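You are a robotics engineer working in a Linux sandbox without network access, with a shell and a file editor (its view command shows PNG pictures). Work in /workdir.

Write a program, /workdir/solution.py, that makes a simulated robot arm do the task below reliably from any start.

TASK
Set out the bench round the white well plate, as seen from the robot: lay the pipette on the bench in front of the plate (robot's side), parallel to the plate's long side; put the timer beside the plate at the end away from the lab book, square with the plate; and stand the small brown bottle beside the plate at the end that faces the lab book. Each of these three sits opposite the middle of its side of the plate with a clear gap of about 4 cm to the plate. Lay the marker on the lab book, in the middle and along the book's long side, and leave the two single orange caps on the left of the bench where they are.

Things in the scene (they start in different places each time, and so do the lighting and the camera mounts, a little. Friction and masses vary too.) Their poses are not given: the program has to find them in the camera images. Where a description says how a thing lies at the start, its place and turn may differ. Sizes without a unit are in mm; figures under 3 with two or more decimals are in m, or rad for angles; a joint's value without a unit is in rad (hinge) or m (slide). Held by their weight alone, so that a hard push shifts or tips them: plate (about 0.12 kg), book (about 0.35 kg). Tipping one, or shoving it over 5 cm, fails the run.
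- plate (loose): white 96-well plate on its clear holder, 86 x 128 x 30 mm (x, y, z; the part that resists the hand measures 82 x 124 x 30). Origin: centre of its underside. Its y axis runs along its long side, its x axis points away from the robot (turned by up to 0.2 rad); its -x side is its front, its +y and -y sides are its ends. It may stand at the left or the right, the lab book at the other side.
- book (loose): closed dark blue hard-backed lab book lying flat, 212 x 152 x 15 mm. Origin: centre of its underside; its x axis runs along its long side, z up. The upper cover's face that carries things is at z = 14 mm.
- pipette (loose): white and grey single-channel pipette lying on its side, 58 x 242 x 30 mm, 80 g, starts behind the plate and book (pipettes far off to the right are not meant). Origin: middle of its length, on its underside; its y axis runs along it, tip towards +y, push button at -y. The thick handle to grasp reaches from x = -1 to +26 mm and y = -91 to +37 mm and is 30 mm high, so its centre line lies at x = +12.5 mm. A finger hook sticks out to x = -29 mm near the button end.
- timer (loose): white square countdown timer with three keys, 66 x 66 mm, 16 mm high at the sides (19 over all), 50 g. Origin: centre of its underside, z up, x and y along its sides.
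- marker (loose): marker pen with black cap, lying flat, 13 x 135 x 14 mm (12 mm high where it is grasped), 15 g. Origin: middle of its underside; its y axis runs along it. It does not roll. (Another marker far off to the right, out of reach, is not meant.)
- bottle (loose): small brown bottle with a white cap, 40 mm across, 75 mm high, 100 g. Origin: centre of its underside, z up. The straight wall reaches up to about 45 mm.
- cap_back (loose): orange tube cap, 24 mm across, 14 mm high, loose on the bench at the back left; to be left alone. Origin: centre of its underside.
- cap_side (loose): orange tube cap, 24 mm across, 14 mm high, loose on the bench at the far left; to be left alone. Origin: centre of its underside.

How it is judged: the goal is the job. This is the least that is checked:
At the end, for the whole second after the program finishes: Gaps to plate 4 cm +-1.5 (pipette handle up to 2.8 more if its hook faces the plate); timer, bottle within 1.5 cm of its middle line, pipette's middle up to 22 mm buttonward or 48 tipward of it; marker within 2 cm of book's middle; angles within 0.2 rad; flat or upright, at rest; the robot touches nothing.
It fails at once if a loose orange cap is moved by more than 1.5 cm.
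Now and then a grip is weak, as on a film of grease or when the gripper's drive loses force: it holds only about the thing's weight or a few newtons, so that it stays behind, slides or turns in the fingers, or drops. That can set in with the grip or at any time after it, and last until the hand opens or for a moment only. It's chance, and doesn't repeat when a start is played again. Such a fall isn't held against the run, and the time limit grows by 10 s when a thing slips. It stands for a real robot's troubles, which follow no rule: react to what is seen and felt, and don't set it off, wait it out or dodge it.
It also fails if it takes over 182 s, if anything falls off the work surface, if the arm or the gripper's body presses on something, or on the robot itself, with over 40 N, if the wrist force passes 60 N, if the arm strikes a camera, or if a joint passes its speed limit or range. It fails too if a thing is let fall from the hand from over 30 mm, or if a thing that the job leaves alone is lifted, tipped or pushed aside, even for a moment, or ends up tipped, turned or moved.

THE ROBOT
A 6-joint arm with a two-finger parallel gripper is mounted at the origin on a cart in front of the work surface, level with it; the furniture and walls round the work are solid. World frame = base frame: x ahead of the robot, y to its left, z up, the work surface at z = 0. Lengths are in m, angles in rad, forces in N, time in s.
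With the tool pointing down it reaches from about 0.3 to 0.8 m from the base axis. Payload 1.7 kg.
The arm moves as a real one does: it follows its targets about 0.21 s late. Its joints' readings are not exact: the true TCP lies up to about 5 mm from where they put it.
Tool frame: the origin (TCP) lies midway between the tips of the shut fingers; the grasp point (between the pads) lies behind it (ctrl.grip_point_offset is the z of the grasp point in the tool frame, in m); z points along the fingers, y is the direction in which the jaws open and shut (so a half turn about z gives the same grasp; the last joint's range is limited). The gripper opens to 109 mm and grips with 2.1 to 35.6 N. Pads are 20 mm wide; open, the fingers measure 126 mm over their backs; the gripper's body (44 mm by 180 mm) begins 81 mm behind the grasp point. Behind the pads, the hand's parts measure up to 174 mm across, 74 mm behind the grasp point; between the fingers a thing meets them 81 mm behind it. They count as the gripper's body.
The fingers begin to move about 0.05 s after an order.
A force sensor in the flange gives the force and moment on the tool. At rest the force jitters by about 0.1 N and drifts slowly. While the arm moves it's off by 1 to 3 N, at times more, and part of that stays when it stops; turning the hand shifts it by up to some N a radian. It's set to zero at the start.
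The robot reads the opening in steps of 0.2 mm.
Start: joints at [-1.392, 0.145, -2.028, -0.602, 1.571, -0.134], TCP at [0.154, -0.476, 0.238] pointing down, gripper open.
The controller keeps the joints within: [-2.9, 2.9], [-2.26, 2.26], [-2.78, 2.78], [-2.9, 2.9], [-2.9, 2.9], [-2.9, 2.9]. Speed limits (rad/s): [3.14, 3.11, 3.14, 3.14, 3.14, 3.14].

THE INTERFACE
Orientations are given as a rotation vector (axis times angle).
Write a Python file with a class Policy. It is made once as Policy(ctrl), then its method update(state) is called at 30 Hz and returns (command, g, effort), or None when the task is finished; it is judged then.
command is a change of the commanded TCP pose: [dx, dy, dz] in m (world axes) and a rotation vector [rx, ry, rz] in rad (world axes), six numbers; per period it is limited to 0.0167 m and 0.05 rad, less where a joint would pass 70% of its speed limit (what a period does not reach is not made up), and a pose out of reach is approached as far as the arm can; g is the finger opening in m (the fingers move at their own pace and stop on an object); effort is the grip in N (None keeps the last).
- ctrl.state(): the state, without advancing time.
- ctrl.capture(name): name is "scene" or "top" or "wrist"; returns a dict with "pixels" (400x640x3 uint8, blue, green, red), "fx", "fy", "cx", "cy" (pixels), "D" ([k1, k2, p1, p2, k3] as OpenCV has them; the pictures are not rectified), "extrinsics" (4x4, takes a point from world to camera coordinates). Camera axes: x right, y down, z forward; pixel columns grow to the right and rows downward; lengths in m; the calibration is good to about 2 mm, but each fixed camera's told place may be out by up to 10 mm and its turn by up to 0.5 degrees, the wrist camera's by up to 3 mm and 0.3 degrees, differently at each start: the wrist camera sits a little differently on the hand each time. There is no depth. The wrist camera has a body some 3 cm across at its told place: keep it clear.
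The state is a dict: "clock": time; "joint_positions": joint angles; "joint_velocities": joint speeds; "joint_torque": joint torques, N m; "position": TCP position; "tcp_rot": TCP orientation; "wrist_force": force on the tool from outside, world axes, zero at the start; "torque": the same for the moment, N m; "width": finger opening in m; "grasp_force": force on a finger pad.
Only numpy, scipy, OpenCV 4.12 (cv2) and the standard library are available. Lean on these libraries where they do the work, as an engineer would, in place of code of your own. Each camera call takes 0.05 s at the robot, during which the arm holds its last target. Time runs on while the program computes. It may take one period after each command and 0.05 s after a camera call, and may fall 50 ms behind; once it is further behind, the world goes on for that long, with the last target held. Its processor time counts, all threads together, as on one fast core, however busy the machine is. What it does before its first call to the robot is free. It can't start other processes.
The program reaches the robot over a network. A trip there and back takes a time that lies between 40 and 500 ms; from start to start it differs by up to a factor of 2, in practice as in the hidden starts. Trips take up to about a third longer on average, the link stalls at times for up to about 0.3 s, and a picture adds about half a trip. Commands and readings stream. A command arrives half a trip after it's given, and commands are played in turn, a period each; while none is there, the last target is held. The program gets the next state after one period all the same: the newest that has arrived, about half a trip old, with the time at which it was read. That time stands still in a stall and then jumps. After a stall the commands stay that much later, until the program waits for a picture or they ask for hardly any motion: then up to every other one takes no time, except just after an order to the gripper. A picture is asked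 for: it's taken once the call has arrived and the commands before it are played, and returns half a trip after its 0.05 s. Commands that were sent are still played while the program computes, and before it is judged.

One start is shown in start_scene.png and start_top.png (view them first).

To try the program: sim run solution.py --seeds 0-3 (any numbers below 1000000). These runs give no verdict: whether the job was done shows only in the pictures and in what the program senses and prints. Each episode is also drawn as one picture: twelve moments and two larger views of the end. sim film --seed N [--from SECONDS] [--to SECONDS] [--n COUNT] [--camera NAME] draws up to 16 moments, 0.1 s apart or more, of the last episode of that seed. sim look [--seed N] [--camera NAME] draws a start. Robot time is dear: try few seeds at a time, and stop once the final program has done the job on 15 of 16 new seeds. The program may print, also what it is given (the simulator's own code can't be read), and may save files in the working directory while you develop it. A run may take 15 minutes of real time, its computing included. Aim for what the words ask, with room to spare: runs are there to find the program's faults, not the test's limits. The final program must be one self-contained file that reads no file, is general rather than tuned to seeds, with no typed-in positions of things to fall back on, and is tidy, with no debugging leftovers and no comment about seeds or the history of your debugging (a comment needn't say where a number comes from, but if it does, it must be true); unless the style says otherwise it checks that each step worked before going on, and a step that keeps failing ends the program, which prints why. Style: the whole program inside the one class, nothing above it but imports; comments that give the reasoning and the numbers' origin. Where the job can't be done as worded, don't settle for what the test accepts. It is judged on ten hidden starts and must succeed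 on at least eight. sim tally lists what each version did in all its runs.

View /workdir/start_scene.png

View /workdir/start_top.png

```bash
cd /workdir; ls -la; sim --help; sim run --help; sim look --help; sim film --help; nproc; python3 -V
```

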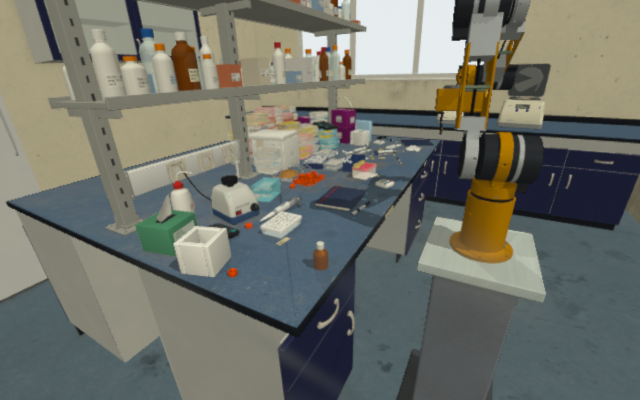

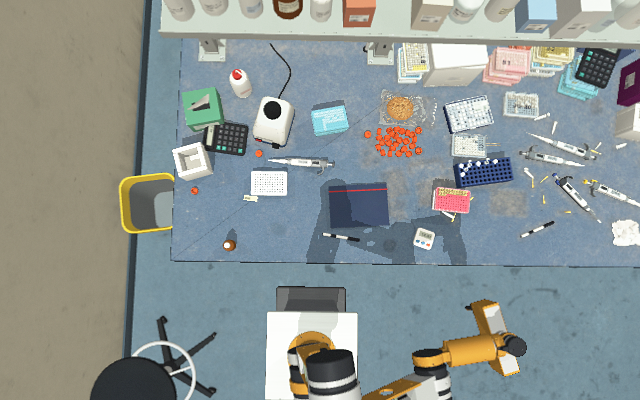

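```text
total 696
drwxr-xr-x  3 agent agent   4096 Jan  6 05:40 .
drwxr-xr-x 23 root  root    4096 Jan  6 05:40 ..
drwxr-xr-x  2 agent agent   4096 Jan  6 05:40 pics
-rw-r--r--  1 agent agent 296517 Jan  1  1970 start_scene.png
-rw-r--r--  1 agent agent 401272 Jan  1  1970 start_top.png
usage: sim [-h] {run,look,film,tally} ...

positional arguments:
  {run,look,film,tally}

options:
  -h, --help            show this help message and exit
usage: sim run [-h] [--seeds SEEDS] [--film] program

positional arguments:
  program

options:
  -h, --help     show this help message and exit
  --seeds SEEDS
  --film
usage: sim look [-h] [--seed SEED] [--camera CAMERA]

options:
  -h, --help       show this help message and exit
  --seed SEED
  --camera CAMERA
usage: sim film [-h] [--seed SEED] [--from START] [--to STOP] [--n N]
                [--camera CAMERA]

options:
  -h, --help       show this help message and exit
  --seed SEED
  --from START
  --to STOP
  --n N
  --camera CAMERA
4
Python 3.13.15
```

```bash
cd /workdir; sim tally; for s in 1 2 3; do sim look --seed $s --camera top; done; sim look --seed 1 --camera wrist; sim look --seed 1; ls -la pics
```

```text
no runs yet
picture: /workdir/pics/look_1.png
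picture: /workdir/pics/look_2.png
picture: /workdir/pics/look_3.png
picture: /workdir/pics/look_4.png
picture: /workdir/pics/look_5.png
total 1772
drwxr-xr-x 2 agent agent   4096 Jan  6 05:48 .
drwxr-xr-x 3 agent agent   4096 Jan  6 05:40 ..
-rw-r--r-- 1 agent agent 402260 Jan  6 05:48 look_1.png
-rw-r--r-- 1 agent agent 405043 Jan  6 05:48 look_2.png
-rw-r--r-- 1 agent agent 399919 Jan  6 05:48 look_3.png
-rw-r--r-- 1 agent agent 291764 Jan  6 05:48 look_4.png
-rw-r--r-- 1 agent agent 295433 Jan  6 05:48 look_5.png
```

```bash
cd /workdir; for s in 4 5 6 7 8 9 10 11 12; do sim look --seed $s --camera top; done; python3 -c "
import cv2,numpy as np
ims=[cv2.resize(cv2.imread(f'pics/look_{i}.png')[80:290,150:510],None,fx=1.8,fy=1.8,interpolation=cv2.INTER_CUBIC) for i in [1,2,3]+list(range(6,15))]
cv2.imwrite('m.png',np.vstack([np.hstack(ims[i:i+3]) for i in range(0,12,3)]))"
```

View /workdir/m.png

View /workdir/pics/look_4.png

```text
picture: /workdir/pics/look_6.png
picture: /workdir/pics/look_7.png
picture: /workdir/pics/look_8.png
picture: /workdir/pics/look_9.png
picture: /workdir/pics/look_10.png
picture: /workdir/pics/look_11.png
picture: /workdir/pics/look_12.png
picture: /workdir/pics/look_13.png
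picture: /workdir/pics/look_14.png
```

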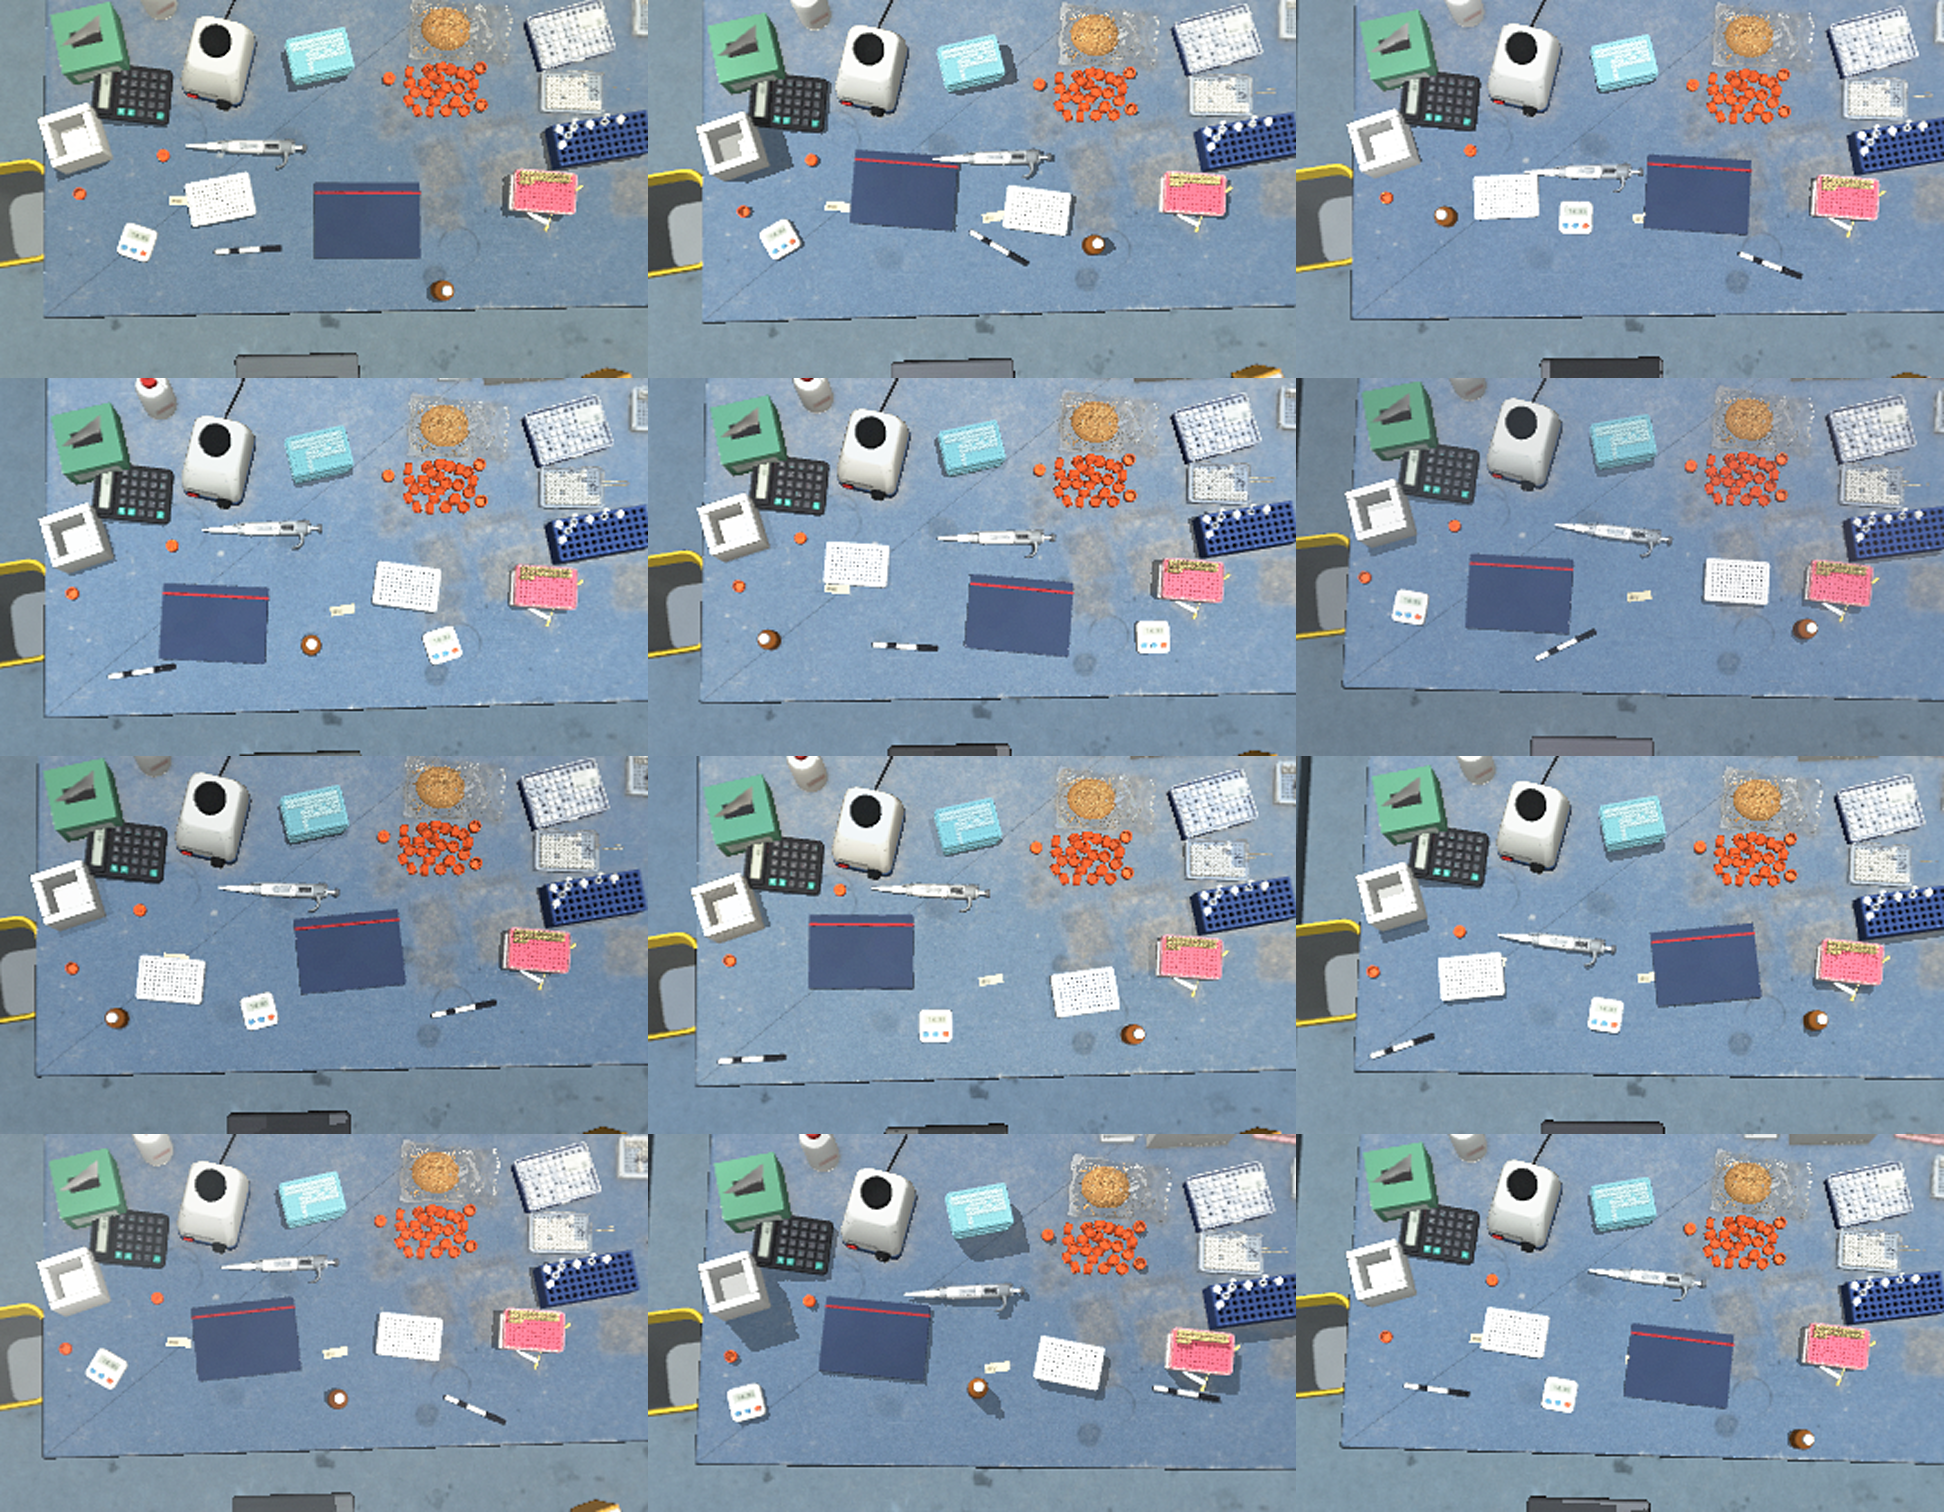

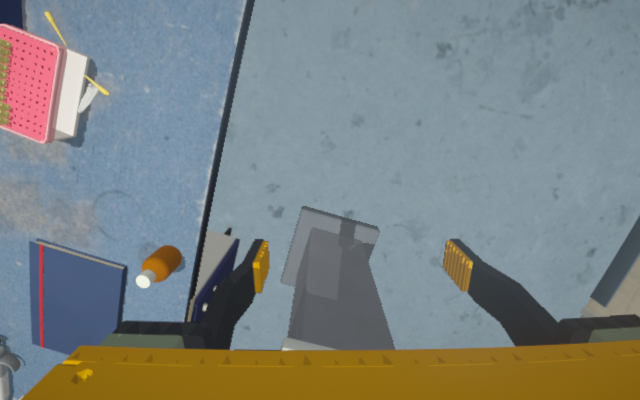

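```bash
cd /workdir; mkdir -p d; cat > p0.py <<'E'
import numpy as np, pickle, time, os
from scipy.spatial.transform import Rotation as R
class Policy:
    def __init__(s,c):
        s.c=c
    def update(s,st):
        np.set_printoptions(precision=4,suppress=True)
        o={'st':st}
        print(st)
        for n in ('top','scene','wrist'):
            o[n]=k=s.c.capture(n)
            print(n,{a:b for a,b in k.items() if a not in('pixels','extrinsics')}); print(np.linalg.inv(k['extrinsics'])); print(s.c.state()['clock'])
        T=np.eye(4);T[:3,:3]=R.from_rotvec(st['tcp_rot']).as_matrix();T[:3,3]=st['position']
        print(T);print(np.linalg.inv(T)@np.linalg.inv(o['wrist']['extrinsics']))
        print(s.c.grip_point_offset,[a for a in dir(s.c) if a[0]!='_'])
        pickle.dump(o,open('d/p0_%d.pkl'%len(os.listdir('d')),'wb'))
        return None
E
time sim run p0.py --seeds 0-1; ls d
```

```text
seed 0: ran (2.62 s)
  peaks (forces smoothed over 0.04 s; joint_speed as a share of its limit): {'wrist_N': 0.01, 'joint_speed': 0.0}
  printed:
    {'clock': 0.0, 'joint_positions': array([-1.392 ,  0.1456, -2.0291, -0.6019,  1.5708, -0.134 ]), 'joint_velocities': array([ 0.0012, -0.0007, -0.0026, -0.001 , -0.0022, -0.0001]), 'joint_torque': array([  0.0191, -17.3479,  12.9988,  -3.1977,  -0.0071,   0.0104]), 'position': array([ 0.1538, -0.4753,  0.2377]), 'tcp_rot': array([-2.5392,  1.8475,  0.0022]), 'wrist_force': array([0., 0., 0.]), 'torque': array([-0.    , -0.0004,  0.0003]), 'grasp_force': 0.0, 'width': 0.10880000000000001}
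    top {'fx': 422.64270823304736, 'fy': 422.64270823304736, 'cx': 313.5873727687181, 'cy': 201.43353573275058, 'D': array([-0.0135,  0.    ,  0.    ,  0.    ,  0.    ])}
    [[-0.0002 -0.9951  0.0986  0.3884]
     [-1.      0.0001 -0.0013  0.0304]
     [ 0.0013 -0.0986 -0.9951  1.5269]
     [ 0.      0.      0.      1.    ]]
    0.3083
    scene {'fx': 295.71835240658277, 'fy': 295.71835240658277, 'cx': 321.0111072070099, 'cy': 203.83880946992255, 'D': array([-0.0303,  0.    ,  0.    ,  0.    ,  0.    ])}
    [[-0.8846 -0.1651  0.4361  0.0335]
     [-0.4657  0.3592 -0.8088  0.8584]
     [-0.0231 -0.9186 -0.3946  0.4522]
     [ 0.      0.      0.      1.    ]]
    0.75
    wrist {'fx': 288.1069462845059, 'fy': 288.1069462845059, 'cx': 322.7979449570841, 'cy': 200.4664881588611, 'D': array([-0.0471,  0.    ,  0.    ,  0.    ,  0.    ])}
    [[-0.9516 -0.294  -0.0892  0.2009]
     [-0.3072  0.9108  0.2757 -0.5458]
     [ 0.0002  0.2897 -0.9571  0.3987]
     [ 0.      0.      0.      1.    ]]
    1.1917
    [[ 0.3077 -0.9515 -0.0003  0.1538]
     [-0.9515 -0.3077  0.002  -0.4753]
     [-0.002  -0.0003 -1.      0.2377]
     [ 0.      0.      0.      1.    ]]
    [[-0.0005 -0.9577 -0.2878  0.0813]
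     [ 1.     -0.0007  0.0003 -0.0232]
     [-0.0005 -0.2878  0.9577 -0.1612]
     [ 0.      0.      0.      1.    ]]
    -0.0115 ['MotionError', 'capture', 'grip_point_offset', 'state']
seed 1: ran (2.32 s)
  peaks (forces smoothed over 0.04 s; joint_speed as a share of its limit): {'wrist_N': 0.01, 'joint_speed': 0.0}
  printed:
    {'clock': 0.0, 'joint_positions': array([-1.392 ,  0.1456, -2.0291, -0.6019,  1.5708, -0.134 ]), 'joint_velocities': array([-0.0006,  0.0006, -0.0022,  0.    ,  0.0029,  0.0022]), 'joint_torque': array([  0.0248, -17.382 ,  13.0116,  -3.1939,   0.0216,   0.0242]), 'position': array([ 0.1538, -0.4753,  0.2377]), 'tcp_rot': array([-2.5392,  1.8475,  0.0023]), 'wrist_force': array([0., 0., 0.]), 'torque': array([0.0049, 0.0033, 0.0019]), 'grasp_force': 0.0, 'width': 0.10880000000000001}
    top {'fx': 422.64270823304736, 'fy': 422.64270823304736, 'cx': 313.5873727687181, 'cy': 201.43353573275058, 'D': array([-0.0135,  0.    ,  0.    ,  0.    ,  0.    ])}
    [[-0.0191 -0.9968  0.0774  0.3832]
     [-0.9998  0.019  -0.0027  0.0213]
     [ 0.0012 -0.0774 -0.997   1.5192]
     [ 0.      0.      0.      1.    ]]
    0.25
    scene {'fx': 295.71835240658277, 'fy': 295.71835240658277, 'cx': 321.0111072070099, 'cy': 203.83880946992255, 'D': array([-0.0303,  0.    ,  0.    ,  0.    ,  0.    ])}
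    [[-0.8645 -0.1958  0.4629  0.0514]
     [-0.5025  0.3475 -0.7916  0.878 ]
     [-0.0059 -0.917  -0.3988  0.451 ]
     [ 0.      0.      0.      1.    ]]
    0.5833
    wrist {'fx': 288.1069462845059, 'fy': 288.1069462845059, 'cx': 322.7979449570841, 'cy': 200.4664881588611, 'D': array([-0.0471,  0.    ,  0.    ,  0.    ,  0.    ])}
    [[-0.9516 -0.294  -0.0892  0.2009]
     [-0.3072  0.9108  0.2757 -0.5458]
     [ 0.0002  0.2897 -0.9571  0.3987]
     [ 0.      0.      0.      1.    ]]
    0.925
    [[ 0.3077 -0.9515 -0.0003  0.1538]
     [-0.9515 -0.3077  0.002  -0.4753]
     [-0.002  -0.0003 -1.      0.2377]
     [ 0.      0.      0.      1.    ]]
    [[-0.0005 -0.9577 -0.2878  0.0813]
     [ 1.     -0.0006  0.0003 -0.0232]
     [-0.0005 -0.2878  0.9577 -0.1612]
     [ 0.      0.      0.      1.    ]]
    -0.0115 ['MotionError', 'capture', 'grip_point_offset', 'state']
2 run
p0_0.pkl
p0_1.pkl

real	0m5.535s
user	0m0.033s
sys	0m0.012s
```

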